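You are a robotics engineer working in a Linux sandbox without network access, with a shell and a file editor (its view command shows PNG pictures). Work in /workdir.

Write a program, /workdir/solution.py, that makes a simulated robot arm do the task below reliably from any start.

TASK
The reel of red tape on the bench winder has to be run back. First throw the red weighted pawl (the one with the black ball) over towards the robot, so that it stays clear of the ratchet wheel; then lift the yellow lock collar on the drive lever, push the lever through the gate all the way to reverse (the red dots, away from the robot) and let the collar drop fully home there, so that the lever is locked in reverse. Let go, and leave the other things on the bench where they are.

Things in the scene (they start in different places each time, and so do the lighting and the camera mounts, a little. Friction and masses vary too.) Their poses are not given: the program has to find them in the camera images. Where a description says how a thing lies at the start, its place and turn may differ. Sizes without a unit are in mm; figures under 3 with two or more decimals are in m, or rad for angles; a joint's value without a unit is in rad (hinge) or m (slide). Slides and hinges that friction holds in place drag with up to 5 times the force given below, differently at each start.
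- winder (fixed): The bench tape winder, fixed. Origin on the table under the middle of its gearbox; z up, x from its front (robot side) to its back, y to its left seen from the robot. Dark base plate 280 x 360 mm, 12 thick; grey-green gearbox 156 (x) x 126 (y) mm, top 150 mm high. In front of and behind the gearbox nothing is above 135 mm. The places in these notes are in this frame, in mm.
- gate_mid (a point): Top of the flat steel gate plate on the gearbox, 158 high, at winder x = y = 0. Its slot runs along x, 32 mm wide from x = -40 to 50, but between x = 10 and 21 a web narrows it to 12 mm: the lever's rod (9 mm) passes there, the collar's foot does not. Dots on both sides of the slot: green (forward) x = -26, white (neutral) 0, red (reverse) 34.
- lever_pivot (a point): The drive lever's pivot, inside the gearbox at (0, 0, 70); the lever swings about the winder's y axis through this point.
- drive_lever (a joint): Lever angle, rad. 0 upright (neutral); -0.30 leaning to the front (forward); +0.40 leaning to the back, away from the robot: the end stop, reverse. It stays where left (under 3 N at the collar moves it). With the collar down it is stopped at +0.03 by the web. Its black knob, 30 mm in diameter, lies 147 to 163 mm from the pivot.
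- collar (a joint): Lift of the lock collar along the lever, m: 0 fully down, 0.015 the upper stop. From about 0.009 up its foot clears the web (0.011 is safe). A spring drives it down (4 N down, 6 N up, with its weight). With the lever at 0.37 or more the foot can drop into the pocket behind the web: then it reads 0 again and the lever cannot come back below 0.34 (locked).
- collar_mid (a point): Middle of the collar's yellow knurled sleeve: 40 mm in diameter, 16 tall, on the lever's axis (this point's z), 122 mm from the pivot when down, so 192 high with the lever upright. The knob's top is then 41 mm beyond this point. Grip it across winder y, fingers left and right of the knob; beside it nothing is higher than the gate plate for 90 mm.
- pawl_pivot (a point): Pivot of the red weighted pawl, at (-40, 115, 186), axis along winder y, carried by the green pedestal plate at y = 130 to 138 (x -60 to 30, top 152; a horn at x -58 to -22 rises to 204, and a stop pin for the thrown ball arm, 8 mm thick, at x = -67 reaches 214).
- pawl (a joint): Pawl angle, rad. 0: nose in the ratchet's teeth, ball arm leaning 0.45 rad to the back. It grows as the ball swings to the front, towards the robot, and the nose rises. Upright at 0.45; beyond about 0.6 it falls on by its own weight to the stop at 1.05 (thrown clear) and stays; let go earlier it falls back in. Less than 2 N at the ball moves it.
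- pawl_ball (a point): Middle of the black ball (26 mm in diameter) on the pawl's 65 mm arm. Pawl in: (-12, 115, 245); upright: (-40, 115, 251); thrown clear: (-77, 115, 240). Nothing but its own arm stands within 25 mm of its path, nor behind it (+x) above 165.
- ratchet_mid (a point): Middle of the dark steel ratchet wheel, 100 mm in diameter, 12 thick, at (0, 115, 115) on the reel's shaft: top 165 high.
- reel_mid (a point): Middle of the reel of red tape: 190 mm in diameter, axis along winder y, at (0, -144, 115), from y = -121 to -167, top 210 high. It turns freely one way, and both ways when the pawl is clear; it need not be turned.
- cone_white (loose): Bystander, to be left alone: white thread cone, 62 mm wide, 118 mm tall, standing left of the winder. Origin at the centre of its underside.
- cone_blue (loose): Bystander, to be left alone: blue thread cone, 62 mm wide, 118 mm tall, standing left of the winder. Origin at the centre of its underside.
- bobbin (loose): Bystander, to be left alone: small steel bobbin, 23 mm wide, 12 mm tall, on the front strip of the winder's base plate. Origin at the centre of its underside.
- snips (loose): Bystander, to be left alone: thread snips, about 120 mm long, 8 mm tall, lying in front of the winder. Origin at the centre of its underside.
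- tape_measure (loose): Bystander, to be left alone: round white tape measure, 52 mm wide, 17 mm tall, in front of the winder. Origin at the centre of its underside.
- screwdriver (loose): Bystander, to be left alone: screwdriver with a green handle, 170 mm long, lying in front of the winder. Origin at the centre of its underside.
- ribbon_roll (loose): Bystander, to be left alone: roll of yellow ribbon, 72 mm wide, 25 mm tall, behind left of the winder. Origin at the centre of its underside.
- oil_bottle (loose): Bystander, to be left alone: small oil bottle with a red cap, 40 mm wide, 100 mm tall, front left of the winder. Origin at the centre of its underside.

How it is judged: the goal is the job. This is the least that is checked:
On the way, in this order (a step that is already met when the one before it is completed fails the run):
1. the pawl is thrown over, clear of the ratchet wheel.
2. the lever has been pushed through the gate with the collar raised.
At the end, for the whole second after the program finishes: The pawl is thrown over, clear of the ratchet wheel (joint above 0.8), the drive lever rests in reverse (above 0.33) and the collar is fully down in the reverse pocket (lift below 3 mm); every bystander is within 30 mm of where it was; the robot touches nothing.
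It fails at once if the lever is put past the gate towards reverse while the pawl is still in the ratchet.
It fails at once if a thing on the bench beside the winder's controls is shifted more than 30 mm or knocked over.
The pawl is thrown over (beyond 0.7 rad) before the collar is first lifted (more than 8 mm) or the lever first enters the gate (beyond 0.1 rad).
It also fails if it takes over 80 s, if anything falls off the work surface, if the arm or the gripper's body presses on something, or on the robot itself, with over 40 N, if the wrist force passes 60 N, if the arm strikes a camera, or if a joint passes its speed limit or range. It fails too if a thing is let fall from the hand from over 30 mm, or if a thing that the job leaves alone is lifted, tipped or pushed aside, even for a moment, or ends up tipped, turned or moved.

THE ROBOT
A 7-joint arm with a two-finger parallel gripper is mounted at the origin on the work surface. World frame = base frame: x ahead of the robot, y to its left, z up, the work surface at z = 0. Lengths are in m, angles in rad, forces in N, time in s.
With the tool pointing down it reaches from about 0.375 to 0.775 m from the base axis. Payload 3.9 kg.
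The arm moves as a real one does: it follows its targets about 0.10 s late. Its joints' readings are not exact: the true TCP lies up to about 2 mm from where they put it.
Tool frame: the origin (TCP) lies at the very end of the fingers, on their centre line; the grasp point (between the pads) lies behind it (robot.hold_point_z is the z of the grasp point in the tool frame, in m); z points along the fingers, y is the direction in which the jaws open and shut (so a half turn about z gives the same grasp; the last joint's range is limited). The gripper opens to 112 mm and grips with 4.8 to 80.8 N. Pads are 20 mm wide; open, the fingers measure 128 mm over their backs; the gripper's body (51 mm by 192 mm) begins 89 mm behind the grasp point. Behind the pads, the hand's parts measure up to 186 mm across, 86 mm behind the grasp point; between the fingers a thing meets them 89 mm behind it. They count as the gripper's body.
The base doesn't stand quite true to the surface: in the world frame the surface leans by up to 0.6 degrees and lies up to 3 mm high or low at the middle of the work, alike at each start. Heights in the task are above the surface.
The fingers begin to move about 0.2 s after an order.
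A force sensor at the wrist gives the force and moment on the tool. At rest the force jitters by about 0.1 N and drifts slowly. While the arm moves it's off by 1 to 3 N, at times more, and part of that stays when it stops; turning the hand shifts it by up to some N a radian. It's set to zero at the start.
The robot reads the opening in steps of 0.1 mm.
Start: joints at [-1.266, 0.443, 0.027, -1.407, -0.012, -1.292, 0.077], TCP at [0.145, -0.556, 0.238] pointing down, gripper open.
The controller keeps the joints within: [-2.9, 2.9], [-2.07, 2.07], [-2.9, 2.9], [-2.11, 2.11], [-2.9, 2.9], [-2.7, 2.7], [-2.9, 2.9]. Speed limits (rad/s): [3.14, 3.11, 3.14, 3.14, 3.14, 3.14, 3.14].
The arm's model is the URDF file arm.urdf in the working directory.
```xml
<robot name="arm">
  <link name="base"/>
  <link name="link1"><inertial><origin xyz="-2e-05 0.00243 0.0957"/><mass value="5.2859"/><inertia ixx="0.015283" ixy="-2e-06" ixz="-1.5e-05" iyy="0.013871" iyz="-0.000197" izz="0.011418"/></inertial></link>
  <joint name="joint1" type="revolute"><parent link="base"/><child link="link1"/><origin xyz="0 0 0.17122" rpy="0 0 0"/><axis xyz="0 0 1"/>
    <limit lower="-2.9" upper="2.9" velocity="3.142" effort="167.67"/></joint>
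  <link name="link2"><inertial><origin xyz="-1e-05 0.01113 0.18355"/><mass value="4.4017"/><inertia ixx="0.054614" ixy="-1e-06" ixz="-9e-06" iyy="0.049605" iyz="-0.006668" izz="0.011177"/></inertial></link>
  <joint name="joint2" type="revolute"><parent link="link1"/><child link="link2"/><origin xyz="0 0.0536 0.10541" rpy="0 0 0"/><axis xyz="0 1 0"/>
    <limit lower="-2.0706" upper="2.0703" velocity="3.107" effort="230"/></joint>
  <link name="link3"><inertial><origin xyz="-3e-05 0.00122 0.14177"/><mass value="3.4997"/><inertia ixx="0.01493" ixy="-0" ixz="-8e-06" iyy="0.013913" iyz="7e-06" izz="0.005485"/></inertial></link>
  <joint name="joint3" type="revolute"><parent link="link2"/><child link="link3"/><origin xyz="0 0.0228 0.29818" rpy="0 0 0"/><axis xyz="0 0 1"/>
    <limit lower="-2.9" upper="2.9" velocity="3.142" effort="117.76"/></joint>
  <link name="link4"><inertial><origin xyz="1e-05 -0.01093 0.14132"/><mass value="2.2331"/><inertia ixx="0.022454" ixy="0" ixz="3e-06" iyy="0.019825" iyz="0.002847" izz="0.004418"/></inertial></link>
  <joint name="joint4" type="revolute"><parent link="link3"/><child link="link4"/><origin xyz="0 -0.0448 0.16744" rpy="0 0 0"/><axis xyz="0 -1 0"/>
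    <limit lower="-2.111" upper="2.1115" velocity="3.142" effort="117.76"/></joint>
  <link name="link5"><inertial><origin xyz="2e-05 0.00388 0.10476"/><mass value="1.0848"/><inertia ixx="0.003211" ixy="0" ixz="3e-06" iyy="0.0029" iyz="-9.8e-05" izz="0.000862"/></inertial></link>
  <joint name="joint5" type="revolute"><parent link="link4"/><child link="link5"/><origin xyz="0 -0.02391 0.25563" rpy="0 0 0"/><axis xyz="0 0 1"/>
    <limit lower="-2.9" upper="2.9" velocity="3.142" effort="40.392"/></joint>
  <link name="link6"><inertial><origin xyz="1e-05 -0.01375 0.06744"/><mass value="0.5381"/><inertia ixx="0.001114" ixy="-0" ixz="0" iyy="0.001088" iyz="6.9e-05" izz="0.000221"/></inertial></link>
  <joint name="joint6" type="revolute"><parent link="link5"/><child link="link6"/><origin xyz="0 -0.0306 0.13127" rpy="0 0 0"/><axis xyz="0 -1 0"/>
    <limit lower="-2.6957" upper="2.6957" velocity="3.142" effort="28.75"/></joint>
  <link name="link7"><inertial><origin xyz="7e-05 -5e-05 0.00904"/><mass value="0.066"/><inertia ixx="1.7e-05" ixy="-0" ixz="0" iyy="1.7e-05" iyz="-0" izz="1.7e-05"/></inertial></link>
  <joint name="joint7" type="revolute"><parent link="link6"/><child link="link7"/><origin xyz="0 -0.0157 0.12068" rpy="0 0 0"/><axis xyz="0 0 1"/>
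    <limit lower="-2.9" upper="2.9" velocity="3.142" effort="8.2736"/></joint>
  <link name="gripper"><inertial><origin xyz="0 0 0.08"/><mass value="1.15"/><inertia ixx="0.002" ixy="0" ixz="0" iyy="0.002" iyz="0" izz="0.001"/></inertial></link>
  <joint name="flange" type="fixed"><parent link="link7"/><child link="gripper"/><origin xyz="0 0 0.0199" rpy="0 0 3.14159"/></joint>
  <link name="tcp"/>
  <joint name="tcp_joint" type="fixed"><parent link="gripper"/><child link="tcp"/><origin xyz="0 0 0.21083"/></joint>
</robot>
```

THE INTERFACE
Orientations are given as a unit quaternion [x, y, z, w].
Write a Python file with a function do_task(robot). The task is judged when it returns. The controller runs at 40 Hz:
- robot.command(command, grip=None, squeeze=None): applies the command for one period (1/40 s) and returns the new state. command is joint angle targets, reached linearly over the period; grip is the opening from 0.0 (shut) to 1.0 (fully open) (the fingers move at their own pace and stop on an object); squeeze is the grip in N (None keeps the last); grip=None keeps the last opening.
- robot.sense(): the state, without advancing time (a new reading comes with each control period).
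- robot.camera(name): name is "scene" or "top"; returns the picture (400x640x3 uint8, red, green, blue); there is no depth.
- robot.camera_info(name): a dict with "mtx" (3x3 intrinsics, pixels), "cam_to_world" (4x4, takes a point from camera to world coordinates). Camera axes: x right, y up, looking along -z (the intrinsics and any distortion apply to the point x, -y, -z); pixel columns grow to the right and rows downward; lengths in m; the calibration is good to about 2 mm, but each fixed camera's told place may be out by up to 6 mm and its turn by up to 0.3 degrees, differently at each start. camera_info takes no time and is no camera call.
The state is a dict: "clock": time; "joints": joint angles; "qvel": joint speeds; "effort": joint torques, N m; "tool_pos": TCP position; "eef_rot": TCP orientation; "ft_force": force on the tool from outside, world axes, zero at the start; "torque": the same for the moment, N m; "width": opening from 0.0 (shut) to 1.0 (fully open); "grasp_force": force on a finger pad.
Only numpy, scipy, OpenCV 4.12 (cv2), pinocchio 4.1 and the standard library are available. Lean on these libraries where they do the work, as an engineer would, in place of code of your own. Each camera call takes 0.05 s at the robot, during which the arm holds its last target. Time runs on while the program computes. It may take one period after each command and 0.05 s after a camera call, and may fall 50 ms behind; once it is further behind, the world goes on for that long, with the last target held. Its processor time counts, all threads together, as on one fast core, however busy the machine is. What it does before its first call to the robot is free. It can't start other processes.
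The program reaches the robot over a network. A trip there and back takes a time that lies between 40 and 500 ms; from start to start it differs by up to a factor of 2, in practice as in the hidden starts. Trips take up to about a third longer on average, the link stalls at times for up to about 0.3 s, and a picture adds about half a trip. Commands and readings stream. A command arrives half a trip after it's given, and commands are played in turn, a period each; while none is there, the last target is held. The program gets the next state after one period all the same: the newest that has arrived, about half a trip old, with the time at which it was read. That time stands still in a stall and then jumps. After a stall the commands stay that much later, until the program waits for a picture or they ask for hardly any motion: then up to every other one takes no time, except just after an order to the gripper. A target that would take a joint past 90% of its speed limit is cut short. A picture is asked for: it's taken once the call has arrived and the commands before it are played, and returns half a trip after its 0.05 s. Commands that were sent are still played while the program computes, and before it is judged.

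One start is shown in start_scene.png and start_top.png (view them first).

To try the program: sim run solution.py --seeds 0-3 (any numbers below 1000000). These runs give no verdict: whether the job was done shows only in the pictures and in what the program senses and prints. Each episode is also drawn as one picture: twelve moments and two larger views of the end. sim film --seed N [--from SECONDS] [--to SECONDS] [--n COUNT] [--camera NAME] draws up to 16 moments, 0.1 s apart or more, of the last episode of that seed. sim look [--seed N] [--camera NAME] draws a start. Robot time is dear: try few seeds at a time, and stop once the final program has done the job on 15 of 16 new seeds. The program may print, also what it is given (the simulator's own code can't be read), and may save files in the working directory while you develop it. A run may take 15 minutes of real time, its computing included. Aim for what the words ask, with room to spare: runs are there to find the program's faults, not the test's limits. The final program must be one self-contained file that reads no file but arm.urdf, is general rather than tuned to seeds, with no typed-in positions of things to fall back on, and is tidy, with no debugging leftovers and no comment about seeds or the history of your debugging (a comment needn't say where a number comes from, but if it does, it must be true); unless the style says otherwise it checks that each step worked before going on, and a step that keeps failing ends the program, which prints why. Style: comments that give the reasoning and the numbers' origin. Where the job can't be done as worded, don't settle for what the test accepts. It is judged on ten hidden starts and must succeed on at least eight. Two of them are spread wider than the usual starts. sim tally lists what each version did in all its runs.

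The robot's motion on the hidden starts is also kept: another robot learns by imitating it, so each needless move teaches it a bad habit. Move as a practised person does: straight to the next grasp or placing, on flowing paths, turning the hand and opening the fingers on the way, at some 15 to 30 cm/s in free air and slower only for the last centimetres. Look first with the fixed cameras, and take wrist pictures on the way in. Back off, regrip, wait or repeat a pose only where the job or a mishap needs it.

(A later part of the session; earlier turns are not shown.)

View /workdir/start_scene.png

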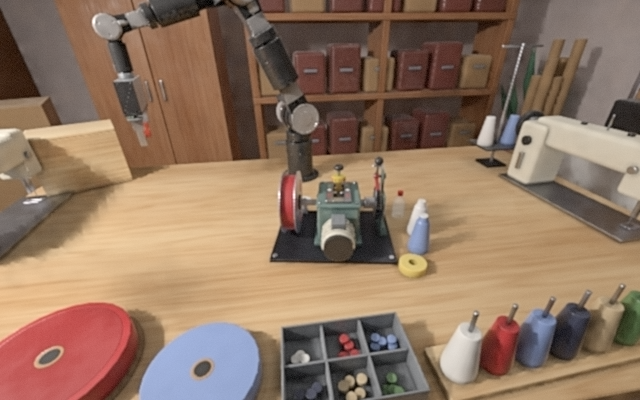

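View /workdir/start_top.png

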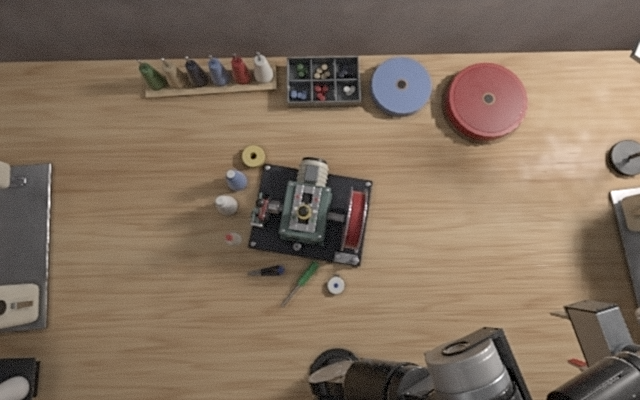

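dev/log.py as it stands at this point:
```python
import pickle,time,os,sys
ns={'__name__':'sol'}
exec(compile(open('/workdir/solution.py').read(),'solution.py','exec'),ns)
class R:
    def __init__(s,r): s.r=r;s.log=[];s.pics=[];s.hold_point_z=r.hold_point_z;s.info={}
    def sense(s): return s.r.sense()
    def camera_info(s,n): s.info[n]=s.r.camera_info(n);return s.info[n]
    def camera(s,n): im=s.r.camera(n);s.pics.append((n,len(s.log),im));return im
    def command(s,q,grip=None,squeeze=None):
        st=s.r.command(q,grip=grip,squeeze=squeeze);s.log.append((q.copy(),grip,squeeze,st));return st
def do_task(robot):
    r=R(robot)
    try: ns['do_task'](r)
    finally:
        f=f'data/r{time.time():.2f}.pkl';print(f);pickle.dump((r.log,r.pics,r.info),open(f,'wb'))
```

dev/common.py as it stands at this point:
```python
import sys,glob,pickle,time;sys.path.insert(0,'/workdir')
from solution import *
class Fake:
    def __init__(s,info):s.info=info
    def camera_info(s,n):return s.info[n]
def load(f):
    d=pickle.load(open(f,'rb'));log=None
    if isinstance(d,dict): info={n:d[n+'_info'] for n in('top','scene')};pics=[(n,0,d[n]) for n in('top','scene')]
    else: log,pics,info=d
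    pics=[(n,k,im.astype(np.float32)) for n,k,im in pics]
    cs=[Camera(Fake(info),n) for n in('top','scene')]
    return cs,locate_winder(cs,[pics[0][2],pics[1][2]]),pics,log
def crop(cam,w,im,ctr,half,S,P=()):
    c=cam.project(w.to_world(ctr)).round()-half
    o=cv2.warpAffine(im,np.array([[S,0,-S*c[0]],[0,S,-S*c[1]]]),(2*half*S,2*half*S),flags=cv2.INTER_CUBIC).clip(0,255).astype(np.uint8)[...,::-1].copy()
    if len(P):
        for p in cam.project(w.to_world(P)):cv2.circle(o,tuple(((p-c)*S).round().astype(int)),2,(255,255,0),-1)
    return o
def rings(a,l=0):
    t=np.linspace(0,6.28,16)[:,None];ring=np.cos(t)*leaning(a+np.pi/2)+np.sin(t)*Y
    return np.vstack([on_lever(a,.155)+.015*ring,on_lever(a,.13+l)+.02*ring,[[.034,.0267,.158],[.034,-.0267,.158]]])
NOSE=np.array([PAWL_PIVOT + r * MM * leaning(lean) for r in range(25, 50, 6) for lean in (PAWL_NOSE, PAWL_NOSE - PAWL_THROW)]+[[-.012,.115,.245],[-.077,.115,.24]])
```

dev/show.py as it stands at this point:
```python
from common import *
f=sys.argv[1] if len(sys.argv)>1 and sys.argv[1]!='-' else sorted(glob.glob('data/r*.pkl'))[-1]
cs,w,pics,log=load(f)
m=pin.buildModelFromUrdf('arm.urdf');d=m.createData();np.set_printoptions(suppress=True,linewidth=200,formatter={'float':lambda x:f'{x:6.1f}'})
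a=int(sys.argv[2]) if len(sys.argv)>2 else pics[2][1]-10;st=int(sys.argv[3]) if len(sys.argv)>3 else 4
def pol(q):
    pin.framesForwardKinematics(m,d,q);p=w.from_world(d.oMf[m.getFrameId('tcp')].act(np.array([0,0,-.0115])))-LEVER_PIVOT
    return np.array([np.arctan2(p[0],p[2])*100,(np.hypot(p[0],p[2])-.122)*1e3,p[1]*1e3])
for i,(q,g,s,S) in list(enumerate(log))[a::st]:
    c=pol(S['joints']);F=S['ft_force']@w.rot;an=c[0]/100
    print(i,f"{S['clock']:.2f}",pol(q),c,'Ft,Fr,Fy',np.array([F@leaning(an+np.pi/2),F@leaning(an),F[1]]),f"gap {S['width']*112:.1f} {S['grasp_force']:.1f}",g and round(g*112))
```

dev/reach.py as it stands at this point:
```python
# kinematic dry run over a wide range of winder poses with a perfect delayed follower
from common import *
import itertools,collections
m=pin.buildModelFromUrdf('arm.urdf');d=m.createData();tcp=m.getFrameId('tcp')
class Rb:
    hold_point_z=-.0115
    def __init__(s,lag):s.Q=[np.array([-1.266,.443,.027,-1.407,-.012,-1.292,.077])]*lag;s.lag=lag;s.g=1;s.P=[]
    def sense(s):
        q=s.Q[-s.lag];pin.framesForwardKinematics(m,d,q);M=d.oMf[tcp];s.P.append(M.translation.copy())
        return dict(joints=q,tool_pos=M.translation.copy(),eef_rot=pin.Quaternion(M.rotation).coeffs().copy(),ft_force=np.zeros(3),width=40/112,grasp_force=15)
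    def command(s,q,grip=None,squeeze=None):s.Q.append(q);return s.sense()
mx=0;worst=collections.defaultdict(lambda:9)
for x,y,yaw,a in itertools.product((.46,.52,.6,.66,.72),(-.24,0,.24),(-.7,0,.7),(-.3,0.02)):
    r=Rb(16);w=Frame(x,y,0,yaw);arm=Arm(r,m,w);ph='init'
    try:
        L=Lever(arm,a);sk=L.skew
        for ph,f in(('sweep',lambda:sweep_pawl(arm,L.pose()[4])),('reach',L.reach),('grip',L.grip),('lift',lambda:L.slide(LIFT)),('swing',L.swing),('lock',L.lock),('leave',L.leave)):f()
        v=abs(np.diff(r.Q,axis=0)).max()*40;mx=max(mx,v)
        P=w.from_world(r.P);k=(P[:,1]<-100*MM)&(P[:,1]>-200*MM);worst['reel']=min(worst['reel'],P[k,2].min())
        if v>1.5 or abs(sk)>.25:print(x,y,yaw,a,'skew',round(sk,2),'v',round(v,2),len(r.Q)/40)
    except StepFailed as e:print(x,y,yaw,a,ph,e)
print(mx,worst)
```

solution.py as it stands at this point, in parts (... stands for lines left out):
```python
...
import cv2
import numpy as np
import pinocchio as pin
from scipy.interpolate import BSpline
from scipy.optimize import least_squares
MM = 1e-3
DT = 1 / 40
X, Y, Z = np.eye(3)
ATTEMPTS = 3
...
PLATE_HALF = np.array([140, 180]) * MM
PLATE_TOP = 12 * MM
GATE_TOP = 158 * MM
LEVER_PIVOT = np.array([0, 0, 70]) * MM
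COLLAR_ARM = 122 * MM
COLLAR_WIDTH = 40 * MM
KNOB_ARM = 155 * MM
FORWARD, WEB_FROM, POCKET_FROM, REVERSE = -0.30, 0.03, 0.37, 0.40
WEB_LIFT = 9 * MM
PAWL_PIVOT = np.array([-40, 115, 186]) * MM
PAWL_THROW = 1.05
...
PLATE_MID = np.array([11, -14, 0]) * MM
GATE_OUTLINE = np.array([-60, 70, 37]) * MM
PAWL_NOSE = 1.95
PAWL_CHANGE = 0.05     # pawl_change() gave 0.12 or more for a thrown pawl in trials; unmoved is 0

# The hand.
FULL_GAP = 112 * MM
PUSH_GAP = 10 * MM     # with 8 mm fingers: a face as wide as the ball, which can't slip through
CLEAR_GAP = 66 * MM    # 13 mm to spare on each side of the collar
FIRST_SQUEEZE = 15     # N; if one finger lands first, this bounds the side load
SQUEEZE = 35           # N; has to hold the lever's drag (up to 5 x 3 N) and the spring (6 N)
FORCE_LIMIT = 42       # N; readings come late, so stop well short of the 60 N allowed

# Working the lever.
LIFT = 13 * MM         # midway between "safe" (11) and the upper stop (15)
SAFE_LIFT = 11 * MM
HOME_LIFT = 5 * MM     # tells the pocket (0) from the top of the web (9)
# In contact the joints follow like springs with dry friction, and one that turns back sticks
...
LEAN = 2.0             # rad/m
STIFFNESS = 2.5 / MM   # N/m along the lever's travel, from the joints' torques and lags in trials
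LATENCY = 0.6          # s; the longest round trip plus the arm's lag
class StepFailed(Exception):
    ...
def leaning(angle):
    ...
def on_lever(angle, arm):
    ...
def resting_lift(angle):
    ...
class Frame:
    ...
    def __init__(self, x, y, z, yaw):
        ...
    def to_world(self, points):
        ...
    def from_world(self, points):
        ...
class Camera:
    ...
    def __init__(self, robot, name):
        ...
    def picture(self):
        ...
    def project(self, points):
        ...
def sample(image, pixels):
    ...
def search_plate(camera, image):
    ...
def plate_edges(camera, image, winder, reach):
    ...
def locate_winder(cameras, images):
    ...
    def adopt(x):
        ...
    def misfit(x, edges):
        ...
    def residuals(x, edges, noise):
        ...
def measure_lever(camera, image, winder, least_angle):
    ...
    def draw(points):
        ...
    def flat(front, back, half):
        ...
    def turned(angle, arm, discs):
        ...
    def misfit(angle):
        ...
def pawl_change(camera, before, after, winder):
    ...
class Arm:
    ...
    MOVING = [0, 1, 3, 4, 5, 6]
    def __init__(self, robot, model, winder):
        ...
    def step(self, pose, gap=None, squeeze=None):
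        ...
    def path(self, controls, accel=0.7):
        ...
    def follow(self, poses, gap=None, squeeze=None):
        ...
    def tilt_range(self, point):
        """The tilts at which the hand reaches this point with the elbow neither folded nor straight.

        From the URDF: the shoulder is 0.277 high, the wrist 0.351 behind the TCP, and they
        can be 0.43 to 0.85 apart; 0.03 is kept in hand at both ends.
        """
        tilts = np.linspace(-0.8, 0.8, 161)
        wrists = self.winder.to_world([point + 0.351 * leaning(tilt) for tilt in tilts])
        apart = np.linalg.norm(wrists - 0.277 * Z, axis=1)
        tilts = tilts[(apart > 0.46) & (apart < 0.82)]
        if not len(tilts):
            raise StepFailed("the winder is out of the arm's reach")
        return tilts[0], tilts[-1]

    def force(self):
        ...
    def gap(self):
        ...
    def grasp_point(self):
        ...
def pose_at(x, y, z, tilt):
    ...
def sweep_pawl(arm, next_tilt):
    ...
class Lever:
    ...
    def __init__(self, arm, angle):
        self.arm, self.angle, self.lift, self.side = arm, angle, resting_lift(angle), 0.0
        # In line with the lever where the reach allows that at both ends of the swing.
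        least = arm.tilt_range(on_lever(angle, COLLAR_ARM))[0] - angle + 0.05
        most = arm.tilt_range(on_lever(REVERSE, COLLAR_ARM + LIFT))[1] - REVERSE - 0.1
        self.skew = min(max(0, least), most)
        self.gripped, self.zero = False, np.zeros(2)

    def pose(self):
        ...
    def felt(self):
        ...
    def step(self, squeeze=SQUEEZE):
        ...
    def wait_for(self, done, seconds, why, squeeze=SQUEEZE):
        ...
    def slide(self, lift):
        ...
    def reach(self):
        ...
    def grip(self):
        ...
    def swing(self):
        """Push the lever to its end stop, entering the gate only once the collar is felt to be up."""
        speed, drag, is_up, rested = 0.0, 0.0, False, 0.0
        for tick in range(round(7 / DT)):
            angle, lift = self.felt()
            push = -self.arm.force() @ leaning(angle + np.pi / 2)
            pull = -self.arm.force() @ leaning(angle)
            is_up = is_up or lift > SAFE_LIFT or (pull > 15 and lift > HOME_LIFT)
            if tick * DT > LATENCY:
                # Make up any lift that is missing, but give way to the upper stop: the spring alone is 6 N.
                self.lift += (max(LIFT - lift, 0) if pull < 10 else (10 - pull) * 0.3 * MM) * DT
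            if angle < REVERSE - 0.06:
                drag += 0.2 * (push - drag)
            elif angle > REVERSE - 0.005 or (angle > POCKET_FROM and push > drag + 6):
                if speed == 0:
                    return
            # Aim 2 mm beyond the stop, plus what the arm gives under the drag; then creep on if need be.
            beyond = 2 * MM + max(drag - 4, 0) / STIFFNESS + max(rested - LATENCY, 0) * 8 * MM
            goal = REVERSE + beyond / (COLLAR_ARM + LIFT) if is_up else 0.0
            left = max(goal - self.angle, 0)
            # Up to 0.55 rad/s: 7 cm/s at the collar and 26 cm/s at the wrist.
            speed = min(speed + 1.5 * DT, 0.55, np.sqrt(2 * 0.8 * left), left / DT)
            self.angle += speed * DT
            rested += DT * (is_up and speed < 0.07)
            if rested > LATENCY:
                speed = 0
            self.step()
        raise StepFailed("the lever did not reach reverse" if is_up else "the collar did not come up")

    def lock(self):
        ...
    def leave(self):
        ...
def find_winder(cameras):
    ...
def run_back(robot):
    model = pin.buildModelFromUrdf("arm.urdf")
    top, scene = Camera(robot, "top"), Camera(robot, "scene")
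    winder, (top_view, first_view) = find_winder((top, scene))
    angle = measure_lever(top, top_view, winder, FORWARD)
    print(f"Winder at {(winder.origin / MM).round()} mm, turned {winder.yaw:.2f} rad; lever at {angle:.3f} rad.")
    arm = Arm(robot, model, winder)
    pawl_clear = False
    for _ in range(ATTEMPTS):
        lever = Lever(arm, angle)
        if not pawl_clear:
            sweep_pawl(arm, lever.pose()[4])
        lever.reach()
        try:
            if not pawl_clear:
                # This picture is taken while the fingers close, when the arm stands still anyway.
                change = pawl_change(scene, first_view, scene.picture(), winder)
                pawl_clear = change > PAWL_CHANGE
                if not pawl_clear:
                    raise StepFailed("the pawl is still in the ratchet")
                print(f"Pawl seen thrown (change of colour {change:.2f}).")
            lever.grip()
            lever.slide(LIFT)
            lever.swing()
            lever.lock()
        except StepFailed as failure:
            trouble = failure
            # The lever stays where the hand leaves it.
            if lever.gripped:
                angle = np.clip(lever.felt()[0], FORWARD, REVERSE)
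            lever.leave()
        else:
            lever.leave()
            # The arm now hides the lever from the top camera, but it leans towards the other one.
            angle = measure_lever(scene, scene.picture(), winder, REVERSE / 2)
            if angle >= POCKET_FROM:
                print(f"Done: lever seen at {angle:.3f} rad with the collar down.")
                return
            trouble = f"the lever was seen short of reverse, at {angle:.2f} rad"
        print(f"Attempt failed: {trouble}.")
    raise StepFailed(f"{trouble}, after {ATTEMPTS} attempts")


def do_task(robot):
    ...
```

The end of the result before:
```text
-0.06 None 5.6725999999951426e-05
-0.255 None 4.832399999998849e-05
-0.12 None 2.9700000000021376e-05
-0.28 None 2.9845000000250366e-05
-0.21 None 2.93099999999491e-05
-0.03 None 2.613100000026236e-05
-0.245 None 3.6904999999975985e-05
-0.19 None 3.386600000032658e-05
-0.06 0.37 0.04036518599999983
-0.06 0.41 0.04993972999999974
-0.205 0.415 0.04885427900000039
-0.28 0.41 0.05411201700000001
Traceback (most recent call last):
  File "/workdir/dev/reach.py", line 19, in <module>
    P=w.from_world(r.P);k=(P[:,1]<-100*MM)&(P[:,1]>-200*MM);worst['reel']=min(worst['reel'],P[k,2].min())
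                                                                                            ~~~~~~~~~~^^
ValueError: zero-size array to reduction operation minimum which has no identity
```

```bash
cd /workdir; sed -i 's/P\[k,2\].min())/P[k,2].min(initial=9))/' dev/reach.py; python dev/reach.py; sed -i 's/if angle >= POCKET_FROM:/if angle > (POCKET_FROM + REVERSE) \/ 2:/' solution.py
```

```text
0.6 -0.24 -0.7 -0.3 skew -0.26 v 1.13 11.35
0.6 -0.24 -0.7 0.02 skew -0.26 v 1.1 11.325
0.6 0.24 0.7 -0.3 skew -0.26 v 1.32 12.675
0.6 0.24 0.7 0.02 skew -0.26 v 1.06 12.65
0.66 -0.24 -0.7 -0.3 reach the path leaves the arm's reach
0.66 -0.24 -0.7 0.02 skew -0.44 v 1.12 11.475
0.66 -0.24 0 -0.3 skew -0.44 v 2.34 11.6
0.66 -0.24 0 0.02 skew -0.44 v 1.06 11.55
0.66 -0.24 0.7 -0.3 skew -0.27 v 0.9 11.675
0.66 -0.24 0.7 0.02 skew -0.27 v 0.97 11.65
0.66 0 0 -0.3 skew -0.32 v 1.12 12.075
0.66 0 0 0.02 skew -0.32 v 1.12 12.075
0.66 0.24 -0.7 -0.3 skew -0.27 v 1.38 12.6
0.66 0.24 -0.7 0.02 skew -0.27 v 1.34 12.575
0.66 0.24 0 -0.3 reach the path leaves the arm's reach
0.66 0.24 0 0.02 skew -0.44 v 1.12 12.65
0.66 0.24 0.7 -0.3 skew -0.44 v 2.33 12.775
0.66 0.24 0.7 0.02 skew -0.44 v 1.06 12.725
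0.72 -0.24 -0.7 -0.3 reach the path leaves the arm's reach
0.72 -0.24 -0.7 0.02 skew -0.6 v 1.14 11.575
0.72 -0.24 0 -0.3 reach the path leaves the arm's reach
0.72 -0.24 0 0.02 skew -0.61 v 1.06 11.65
0.72 -0.24 0.7 -0.3 skew -0.57 v 0.98 11.825
0.72 -0.24 0.7 0.02 skew -0.57 v 1.1 11.75
0.72 0 -0.7 -0.3 skew -0.45 v 1.4 12.15
0.72 0 -0.7 0.02 skew -0.45 v 1.06 12.1
0.72 0 0 -0.3 reach the path leaves the arm's reach
0.72 0 0 0.02 skew -0.5 v 1.15 12.175
0.72 0 0.7 -0.3 skew -0.45 v 1.43 12.3
0.72 0 0.7 0.02 skew -0.45 v 0.9 12.25
0.72 0.24 -0.7 -0.3 skew -0.57 v 1.68 12.7
0.72 0.24 -0.7 0.02 skew -0.57 v 1.56 12.625
0.72 0.24 0 -0.3 reach the path leaves the arm's reach
0.72 0.24 0 0.02 skew -0.61 v 1.14 12.7
0.72 0.24 0.7 -0.3 reach the path leaves the arm's reach
0.72 0.24 0.7 0.02 skew -0.6 v 1.05 12.775
2.3354287945343755 defaultdict(<function <lambda> at 0x7f75c25d1580>, {'reel': np.float64(0.23853055742509793)})
```

```bash
cd /workdir; python - <<'E'
s=open('solution.py').read()
def rep(a,b):
    global s
    assert s.count(a)==1,a
    s=s.replace(a,b)
rep('''        # In line with the lever where the reach allows that at both ends of the swing.
''','''        # In line with the lever where the reach allows that at both ends of the swing,
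        # with room for the extra lean and for pressing on the stop.
''')
rep('''        self.skew = min(max(0, least), most)
''','''        self.skew = max(min(max(0, least), most), LEAST_TILT - angle)
        # Very far out the hand can't turn all the way; the collar then swivels between the pads.
        self.swivel = max(self.skew - most, 0) / max(REVERSE - angle, 0.1)
''')
rep('''            self.angle += speed * DT
''','''            self.angle += speed * DT
            self.skew -= self.swivel * speed * DT
''')
rep("can be 0.43 to 0.85 apart; 0.03 is kept in hand at both ends.","can be 0.43 to 0.85 apart; 0.02 or more is kept in hand at both ends.")
rep("apart < 0.82","apart < 0.83")
rep('''FORCE_LIMIT = 42 ''','''LEAST_TILT = -0.5      # further back the wrist nears its singularity and the body the thrown ball
FORCE_LIMIT = 42 ''')
open('solution.py','w').write(s)
E
sed -i 's/if v>1.5 or abs(sk)>.25/if v>1.5 or L.swivel>.2/' dev/reach.py; python dev/reach.py; sim run dev/log.py --seeds 3-8 | grep -v drawn
```

```text
0.66 -0.24 -0.7 -0.3 skew -0.2 v 1.03 11.55
0.66 -0.24 0 -0.3 skew -0.2 v 0.97 11.625
0.66 0.24 -0.7 0.02 sweep the path leaves the arm's reach
0.66 0.24 0 -0.3 skew -0.2 v 1.03 12.725
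0.66 0.24 0.7 -0.3 skew -0.2 v 0.98 12.8
0.72 -0.24 -0.7 -0.3 skew -0.2 v 1.2 11.725
0.72 -0.24 0 -0.3 skew -0.2 v 0.84 11.8
0.72 -0.24 0.7 -0.3 skew -0.2 v 1.12 11.875
0.72 0 -0.7 -0.3 skew -0.2 v 1.27 12.175
0.72 0 0 -0.3 skew -0.2 v 0.93 12.275
0.72 0 0.7 -0.3 skew -0.2 v 0.87 12.325
0.72 0.24 -0.7 -0.3 sweep the path leaves the arm's reach
0.72 0.24 -0.7 0.02 sweep the path leaves the arm's reach
0.72 0.24 0 -0.3 skew -0.2 v 1.15 12.85
0.72 0.24 0.7 -0.3 skew -0.2 v 0.88 12.925
1.3719294014276295 defaultdict(<function <lambda> at 0x7f102c7d1580>, {'reel': np.float64(0.23853055742509793)})
seed 3: ran (11.97 s)
  peaks (forces smoothed over 0.04 s; joint_speed as a share of its limit): {'wrist_N': 21.95, 'joint_speed': 0.28}
  printed:
    Winder at [ 539. -145.   -1.] mm, turned 0.04 rad; lever at -0.255 rad.
    Pawl seen thrown (change of colour 0.14).
    Done: lever seen at 0.410 rad with the collar down.
    data/r1799215395.87.pkl
seed 4: ran (13.47 s, 0.07 s of it while the program computed)
  peaks (forces smoothed over 0.04 s; joint_speed as a share of its limit): {'wrist_N': 17.6, 'joint_speed': 0.32}
  printed:
    Winder at [615.  69.   0.] mm, turned -0.31 rad; lever at -0.120 rad.
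    Pawl seen thrown (change of colour 0.08).
    Done: lever seen at 0.405 rad with the collar down.
    data/r1799215398.16.pkl
seed 5: ran (13.36 s, 0.07 s of it while the program computed)
  peaks (forces smoothed over 0.04 s; joint_speed as a share of its limit): {'wrist_N': 17.67, 'joint_speed': 0.29}
  printed:
    Winder at [554. 137.  -0.] mm, turned 0.51 rad; lever at -0.245 rad.
    Pawl seen thrown (change of colour 0.20).
    Done: lever seen at 0.440 rad with the collar down.
    data/r1799215396.89.pkl
seed 6: ran (12.4 s, 0.11 s of it while the program computed)
  peaks (forces smoothed over 0.04 s; joint_speed as a share of its limit): {'wrist_N': 24.72, 'joint_speed': 0.27}
  printed:
    Winder at [520.  29.   0.] mm, turned 0.01 rad; lever at -0.030 rad.
    Pawl seen thrown (change of colour 0.19).
    Done: lever seen at 0.420 rad with the collar down.
    data/r1799215397.24.pkl
seed 7: ran (14.4 s)
  peaks (forces smoothed over 0.04 s; joint_speed as a share of its limit): {'wrist_N': 23.5, 'joint_speed': 0.33}
  printed:
    Winder at [624.  13.   0.] mm, turned -0.10 rad; lever at -0.190 rad.
    Pawl seen thrown (change of colour 0.21).
    Done: lever seen at 0.410 rad with the collar down.
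    data/r1799215408.30.pkl
seed 8: ran (12.71 s)
  peaks (forces smoothed over 0.04 s; joint_speed as a share of its limit): {'wrist_N': 21.27, 'joint_speed': 0.3}
  printed:
    Winder at [556.  82.  -2.] mm, turned 0.23 rad; lever at -0.060 rad.
    Pawl seen thrown (change of colour 0.27).
    Done: lever seen at 0.405 rad with the collar down.
    data/r1799215407.92.pkl
6 run
```

```bash
cd /workdir; cat > dev/sum.py <<'E'
from common import *
m=pin.buildModelFromUrdf('arm.urdf');d=m.createData();np.set_printoptions(suppress=True,linewidth=200,formatter={'float':lambda x:f'{x:6.1f}'})
T=[]
for f in sorted(glob.glob('data/r*.pkl'))[-int(sys.argv[1]):]:
    cs,w,pics,log=load(f);k=pics[2][1]
    def pol(q):
        pin.framesForwardKinematics(m,d,q);p=w.from_world(d.oMf[m.getFrameId('tcp')].act(np.array([0,0,-.0115])))-LEVER_PIVOT
        return np.array([np.arctan2(p[0],p[2])*100,(np.hypot(p[0],p[2])-.122)*1e3,p[1]*1e3])
    C=np.array([pol(l[3]['joints']) for l in log]);F=np.array([l[3]['ft_force']@w.rot for l in log]);G=np.array([l[3]['grasp_force'] for l in log])
    Fl=np.array([[f@leaning(a/100+np.pi/2),f@leaning(a/100),f[1]] for f,a in zip(F,C[:,0])])
    h=np.where(G>30)[0];web=h[(C[h,0]>2)&(C[h,0]<37)];pk=np.linalg.norm(F,axis=1).argmax()
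    print(f[-9:-4],(w.origin*1e3)[:2],'free',round(np.linalg.norm(F[:k],axis=1).max(),1),'grip',C[h[0]],Fl[h[0]],'web lift',np.array([C[web,1].min(),C[web,1].max()])-C[h[0],1],'end',C[h[-1]],Fl[h[-3]],'peak',pk-k,Fl[pk])
    T.append(np.vstack([crop(cs[1],w,pics[1][2],[-.02,.115,.2],24,6,NOSE),crop(cs[1],w,pics[2][2],[-.02,.115,.2],24,6,NOSE),crop(cs[1],w,pics[2][2],[-.02,0,.2],24,6),crop(cs[1],w,pics[-1][2],[.04,0,.18],18,8,rings(.4))]))
cv2.imwrite('pics/z.png',np.hstack(T))
E
python dev/sum.py 6
```

View /workdir/pics/z.png

```text
95.87 [ 539.1 -144.7] free 7.8 grip [ -26.1   -1.0    2.5] [  -3.1   10.4    9.6] web lift [  12.5   13.6] end [  39.5    0.2    2.8] [ -20.1    6.8    5.6] peak 4 [  -2.3    8.9   26.0]
96.89 [ 554.1  136.9] free 5.0 grip [ -25.0   -0.8    1.1] [  -4.2    4.9    5.6] web lift [  15.0   16.0] end [  39.1    2.2    1.2] [ -15.4   -4.0    3.9] peak 119 [ -16.3   -4.2    6.2]
97.24 [ 519.9   28.8] free 2.7 grip [  -4.1   -1.5    1.7] [  -2.3    4.1    8.4] web lift [  12.2   14.1] end [  38.7   -0.1    2.0] [ -19.1   15.7    3.5] peak 108 [ -19.7   16.2    3.7]
98.16 [ 614.6   69.2] free 3.7 grip [ -11.9   -0.6    0.1] [   0.6   -1.8    1.6] web lift [  15.8   17.3] end [  40.1    3.6    1.2] [  -7.3    2.1    1.0] peak 41 [   0.7  -24.4    0.9]
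07.92 [ 556.0   82.3] free 5.4 grip [  -6.5   -1.4    1.6] [  -1.7    2.7    9.3] web lift [  12.5   14.7] end [  38.7   -0.9    2.2] [ -19.1   -3.4    6.5] peak 100 [ -19.6   -3.8    6.2]
08.30 [ 624.5   12.8] free 10.8 grip [ -18.8   -0.5   -0.8] [   1.8   -0.8   -3.4] web lift [  13.0   14.3] end [  39.9    2.5    0.1] [ -18.8   14.1   -0.7] peak 168 [ -18.9   14.5   -0.5]
```

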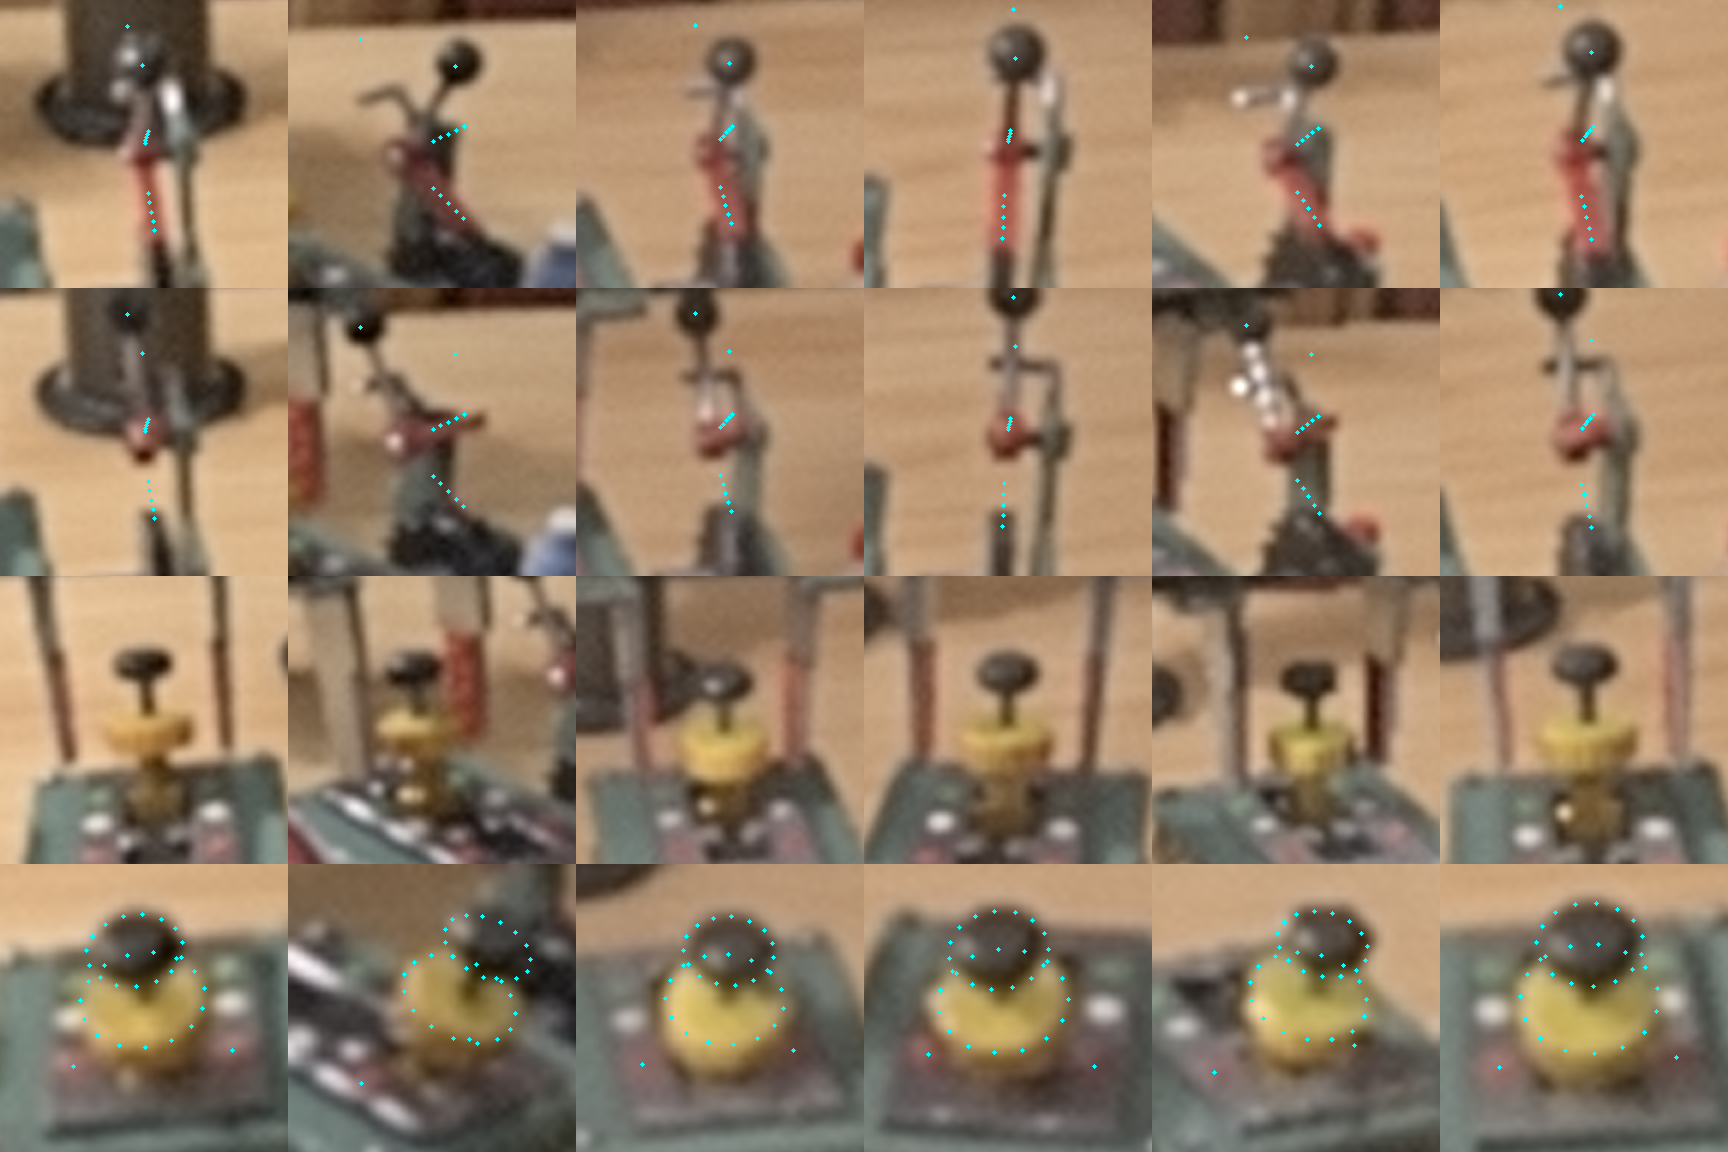

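```bash
cd /workdir; python dev/show.py data/r*98.16.pkl | head -24; python - <<'E'
import sys;sys.path.insert(0,'dev')
from common import *
np.set_printoptions(suppress=True,precision=1,linewidth=200)
for p in ('08.30','95.87'):
    cs,w,pics,log=load(glob.glob(f'data/r*{p}.pkl')[0]);k=pics[2][1]
    for i,l in enumerate(log[:k]):
        S=l[3]
        if np.linalg.norm(S['ft_force'])>3.5:print(p,i,w.from_world(S['tool_pos'])*1e3,S['ft_force']@w.rot,S['grasp_force'])
np.set_printoptions(precision=2)
for f in sorted(glob.glob('data/r*.pkl')):
    cs,w,pics,log=load(f);o=[]
    for lean in(1.85,1.95,2.05,.9,1.0,1.1):
        px=cs[1].project(w.to_world([[PAWL_PIVOT+r*MM*leaning(lean) for r in range(25,50,3)]]))
        c=np.array([sample(pics[k][2],px) for k in(1,2)]);r=((c[...,0]-c[...,1])/(c.sum(-1)+1)).mean(-1)[:,0];o.append(r[1]-r[0])
    print(np.array(o))
E
```

```text
234 6.63 [ -12.8    7.5    0.0] [ -16.1   71.9    2.8] Ft,Fr,Fy [   0.2    0.9   -0.5] gap 66.0 0.0 66
238 6.72 [ -12.2    1.7   -0.0] [ -15.3   59.7    2.1] Ft,Fr,Fy [  -0.5    0.2    0.5] gap 66.0 0.0 30
242 6.83 [ -12.0    0.0   -0.0] [ -14.8   45.1    2.1] Ft,Fr,Fy [  -0.0   -0.0    0.3] gap 66.0 0.0 30
246 7.53 [ -12.0   -0.0   -0.0] [ -11.9   -0.7   -0.1] Ft,Fr,Fy [  -0.4    0.3    1.3] gap 40.2 2.6 None
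250 7.62 [ -12.0    0.7    0.0] [ -11.9   -0.6    0.2] Ft,Fr,Fy [   0.5   -1.9    1.8] gap 39.7 15.0 None
254 7.72 [ -12.0    3.5    0.0] [ -11.9   -0.7    0.1] Ft,Fr,Fy [   0.3   -1.7    1.9] gap 39.7 15.0 None
258 7.83 [ -12.0    7.5    0.0] [ -11.9   -0.6    0.1] Ft,Fr,Fy [   0.6   -1.8    1.6] gap 39.5 35.1 None
262 7.92 [ -12.0   11.1    0.0] [ -11.9   -0.4    0.1] Ft,Fr,Fy [   0.8   -4.6    1.1] gap 39.5 35.0 None
266 8.02 [ -12.0   12.9    0.0] [ -12.0    1.2    0.2] Ft,Fr,Fy [   1.7   -4.4   -0.5] gap 39.5 35.0 None
270 8.12 [ -11.4   13.0    0.0] [ -12.1    4.8    0.2] Ft,Fr,Fy [   1.8   -5.0   -0.6] gap 39.5 35.0 None
274 8.22 [  -9.4   13.0    0.0] [ -12.1    8.3    0.2] Ft,Fr,Fy [   1.4   -5.0    0.2] gap 39.5 35.0 None
278 8.32 [  -6.1   13.0    0.0] [ -12.1   10.6    0.3] Ft,Fr,Fy [   0.9   -5.5    0.9] gap 39.5 35.0 None
282 8.42 [  -1.8   13.0    0.0] [ -12.0   12.1    0.2] Ft,Fr,Fy [   0.0   -6.4    0.7] gap 39.5 35.0 None
286 8.53 [   3.6   13.0    0.0] [ -11.2   14.9    0.2] Ft,Fr,Fy [  -0.2  -21.9    1.5] gap 39.5 35.0 None
290 8.62 [   9.1   13.0    0.0] [  -8.6   15.1    0.3] Ft,Fr,Fy [   0.1  -14.6    1.1] gap 39.5 35.0 None
294 8.72 [  14.6   12.9    0.0] [  -4.7   15.3    0.4] Ft,Fr,Fy [   0.0  -13.6    1.8] gap 39.5 35.0 None
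298 8.82 [  20.1   12.8    0.0] [  -0.2   15.6    0.5] Ft,Fr,Fy [   0.2  -12.1    1.7] gap 39.5 35.0 None
302 8.91 [  25.5   12.8    0.0] [   5.2   16.0    0.6] Ft,Fr,Fy [   0.4   -8.4    2.3] gap 39.5 35.0 None
306 9.03 [  30.3   12.8    0.0] [  12.2   16.4    0.7] Ft,Fr,Fy [   0.3   -5.3    1.7] gap 39.5 35.0 None
310 9.12 [  34.2   12.8    0.0] [  17.2   16.6    0.8] Ft,Fr,Fy [   0.3   -4.5    1.0] gap 39.5 35.0 None
314 9.22 [  37.3   12.8    0.0] [  22.6   16.7    0.9] Ft,Fr,Fy [   1.2   -4.8    1.4] gap 39.5 35.0 None
318 9.32 [  39.6   12.8    0.0] [  27.8   16.2    1.0] Ft,Fr,Fy [   0.5   -4.5    2.3] gap 39.5 35.0 None
322 9.43 [  41.0   12.8    0.0] [  32.2   15.4    1.0] Ft,Fr,Fy [   1.2   -5.1    3.1] gap 39.5 35.0 None
326 9.53 [  41.5   12.8    0.0] [  34.9   15.4    1.1] Ft,Fr,Fy [   0.9   -4.9    2.1] gap 39.5 35.0 None
08.30 160 [ 11.6 116.  235.7] [ 3.9 -0.4  6.7] 3.0328184366226196
08.30 161 [ 10.1 116.  236.6] [4.5 0.5 7.1] 3.0451761558651924
08.30 162 [  8.4 116.  237.5] [ 5.1 -0.2  9.6] 3.5031849145889282
08.30 163 [  6.2 115.9 238. ] [ 3.3 -1.1  6.5] 2.3522788658738136
08.30 164 [  6.2 115.9 238. ] [ 3.3 -1.1  6.5] 2.3522788658738136
08.30 165 [  3.3 115.8 238.2] [ 1.8 -0.9  3.9] 1.436505876481533
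95.87 136 [  7.3 117.4 238.7] [3.2 0.9 4.3] 2.1240178873267723
95.87 137 [  5.  117.4 239.2] [4.1 1.6 6.5] 2.677435800433159
95.87 138 [  2.1 117.5 239.7] [3.7 0.3 5.9] 2.100492026656866
95.87 139 [ -0.7 117.6 239.7] [ 2.5 -0.2  3.9] 1.298541157739237
[-0.15 -0.14 -0.14 -0.02 -0.02 -0.04]
[-0.15 -0.14 -0.14 -0.02 -0.01 -0.04]
[-0.17 -0.17 -0.16  0.08  0.09  0.07]
[-0.2  -0.19 -0.18  0.07  0.09 -0.02]
[-0.15 -0.14 -0.13  0.01 -0.01 -0.07]
[-0.1  -0.13 -0.13  0.07  0.09  0.07]
[-0.16 -0.15 -0.14  0.04  0.05  0.05]
[-0.15 -0.15 -0.14 -0.07 -0.05 -0.06]
[-0.18 -0.17 -0.16  0.1   0.13  0.12]
[-0.18 -0.17 -0.17  0.03  0.03 -0.01]
```

```bash
cd /workdir; python - <<'E'
import sys;sys.path.insert(0,'dev')
from common import *
np.set_printoptions(suppress=True,precision=1,linewidth=200)
for p in ('98.16','97.24'):
    cs,w,pics,log=load(glob.glob(f'data/r*{p}.pkl')[0]);k=pics[2][1]
    Q=np.array([l[0] for l in log]);M=np.array([l[3]['joints'] for l in log]);print(p)
    for i in range(k-16,k+60,4):print(i,(Q[i]-Q[k])[[0,1,3,5]]*1e3,(M[i]-Q[k])[[0,1,3,5]]*1e3,log[i][3]['effort'][[1,3]])
E
```

```text
98.16
228 [ 14.  -40.8 -16.6  -2.8] [  47.2 -110.    57.6 -146.6] [-30.3   7.3]
232 [  8.7 -24.4 -12.5   2. ] [  37.1 -112.8   31.9 -113.3] [-8.   7.2]
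236 [ 3.6 -9.9 -5.8  1.9] [  31.  -106.1   10.8  -76.5] [-0.4  6.7]
240 [ 0.3 -0.8 -0.5  0.2] [ 27.4 -90.7  -4.4 -45.8] [-9.8  7.6]
244 [0. 0. 0. 0.] [-0.3  0.8 -1.   1.6] [-21.8  18.3]
248 [-0.  -0.   0.3 -0.4] [-0.3  0.9 -0.5  1.7] [-23.2  18.2]
252 [-0.9 -0.4  6.2 -9.4] [-0.3  0.9 -0.4  1.7] [-24.3  18.6]
256 [ -2.7  -1.1  17.9 -27. ] [-0.3  0.9 -0.5  1.7] [-25.5  18.9]
260 [ -4.7  -1.6  31.  -46.6] [-0.3  0.9 -0.4  1.6] [-26.8  19.6]
264 [ -6.   -1.9  40.4 -60.6] [-0.3  0.9  2.9 -3.5] [-29.9  21. ]
268 [ -6.8  -1.3  44.1 -65.4] [ -1.4   0.9  11.9 -17.2] [-33.7  20.7]
272 [-12.4   8.3  63.4 -85. ] [ -3.6   0.9  26.  -38.2] [-38.5  20. ]
276 [ -24.    29.7  105.1 -127.2] [ -5.4   0.9  37.2 -54.7] [-42.6  19.2]
280 [ -38.6   58.6  160.  -182.5] [ -6.3   0.9  42.8 -63. ] [-39.4  21.1]
284 [ -57.4  100.2  236.3 -258.7] [ -8.9   1.2  52.7 -75.4] [-7.9 25. ]
288 [ -76.6  148.9  322.6 -343.9] [ -18.2   15.5   84.9 -111.4] [-12.2  29.2]
292 [ -94.3  200.7  412.  -430.3] [ -33.   44.  140. -166.] [-13.   28.9]
296 [-110.6  255.6  505.  -518.2] [ -50.1   80.5  208.8 -235.4] [-11.4  29.9]
300 [-125.6  314.   603.  -608.3] [ -67.9  123.2  285.8 -310.6] [-16.4  27.1]
97.24
219 [  2.2 -40.9  -2.1  -9. ] [  14.3 -106.9   83.2 -143.4] [-0.9  2.3]
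223 [  1.5 -25.4  -4.2  -1.5] [   5.5  -95.7   66.6 -112.3] [-5.3  4.3]
227 [  0.6 -10.9  -2.7   0.6] [  3.6 -81.6  40.8 -75.3] [-9.4  6.6]
231 [ 0.1 -1.1 -0.3  0.1] [  3.6 -67.   17.7 -40.1] [-7.   7.1]
235 [0. 0. 0. 0.] [-0.1  1.1 -2.7  0.2] [-18.6  15.8]
239 [ 0.1  0.   0.  -0. ] [ 0.1  1.1 -2.6  0.7] [-20.1  16.5]
243 [ 0.2  0.3  4.2 -6.3] [ 0.   1.1 -2.3  0.7] [-20.2  16.5]
247 [ -0.1   1.1  15.1 -22.9] [ 0.   1.1 -2.3  0.7] [-20.2  16.5]
251 [ -0.4   2.2  28.6 -43.3] [ 0.   1.2 -2.   0.5] [-19.2  20. ]
255 [ -0.6   3.2  39.6 -59.7] [ 0.1  1.2  2.9 -7.3] [-16.5  21.8]
259 [ -0.6   3.6  43.8 -66. ] [  0.1   1.2  13.8 -24.2] [-13.   21.8]
263 [ -1.3  12.3  56.8 -79.7] [  0.    1.8  26.4 -43.3] [-14.9  21.1]
267 [  -2.6   27.5   79.7 -103.6] [ -0.    2.8  34.5 -55.1] [-16.   20.4]
271 [  -4.8   52.9  117.5 -142.8] [ -0.    5.2  42.1 -65.3] [-6.2 24.3]
275 [  -8.    93.2  177.  -203.8] [ -0.4  16.1  59.6 -84.3] [-10.3  23. ]
279 [ -11.8  146.4  254.8 -282.2] [  -2.1   33.9   86.3 -112.6] [-3.8 26.1]
283 [ -15.2  202.2  335.7 -362.1] [  -4.6   63.4  131.4 -159.7] [-0.  27.4]
287 [ -18.2  259.6  418.8 -442.5] [  -7.8  103.7  191.3 -220.7] [-10.9  23.5]
291 [ -20.6  315.   498.9 -518.6] [ -11.3  154.3  264.1 -293.2] [-8.8 26.3]
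```

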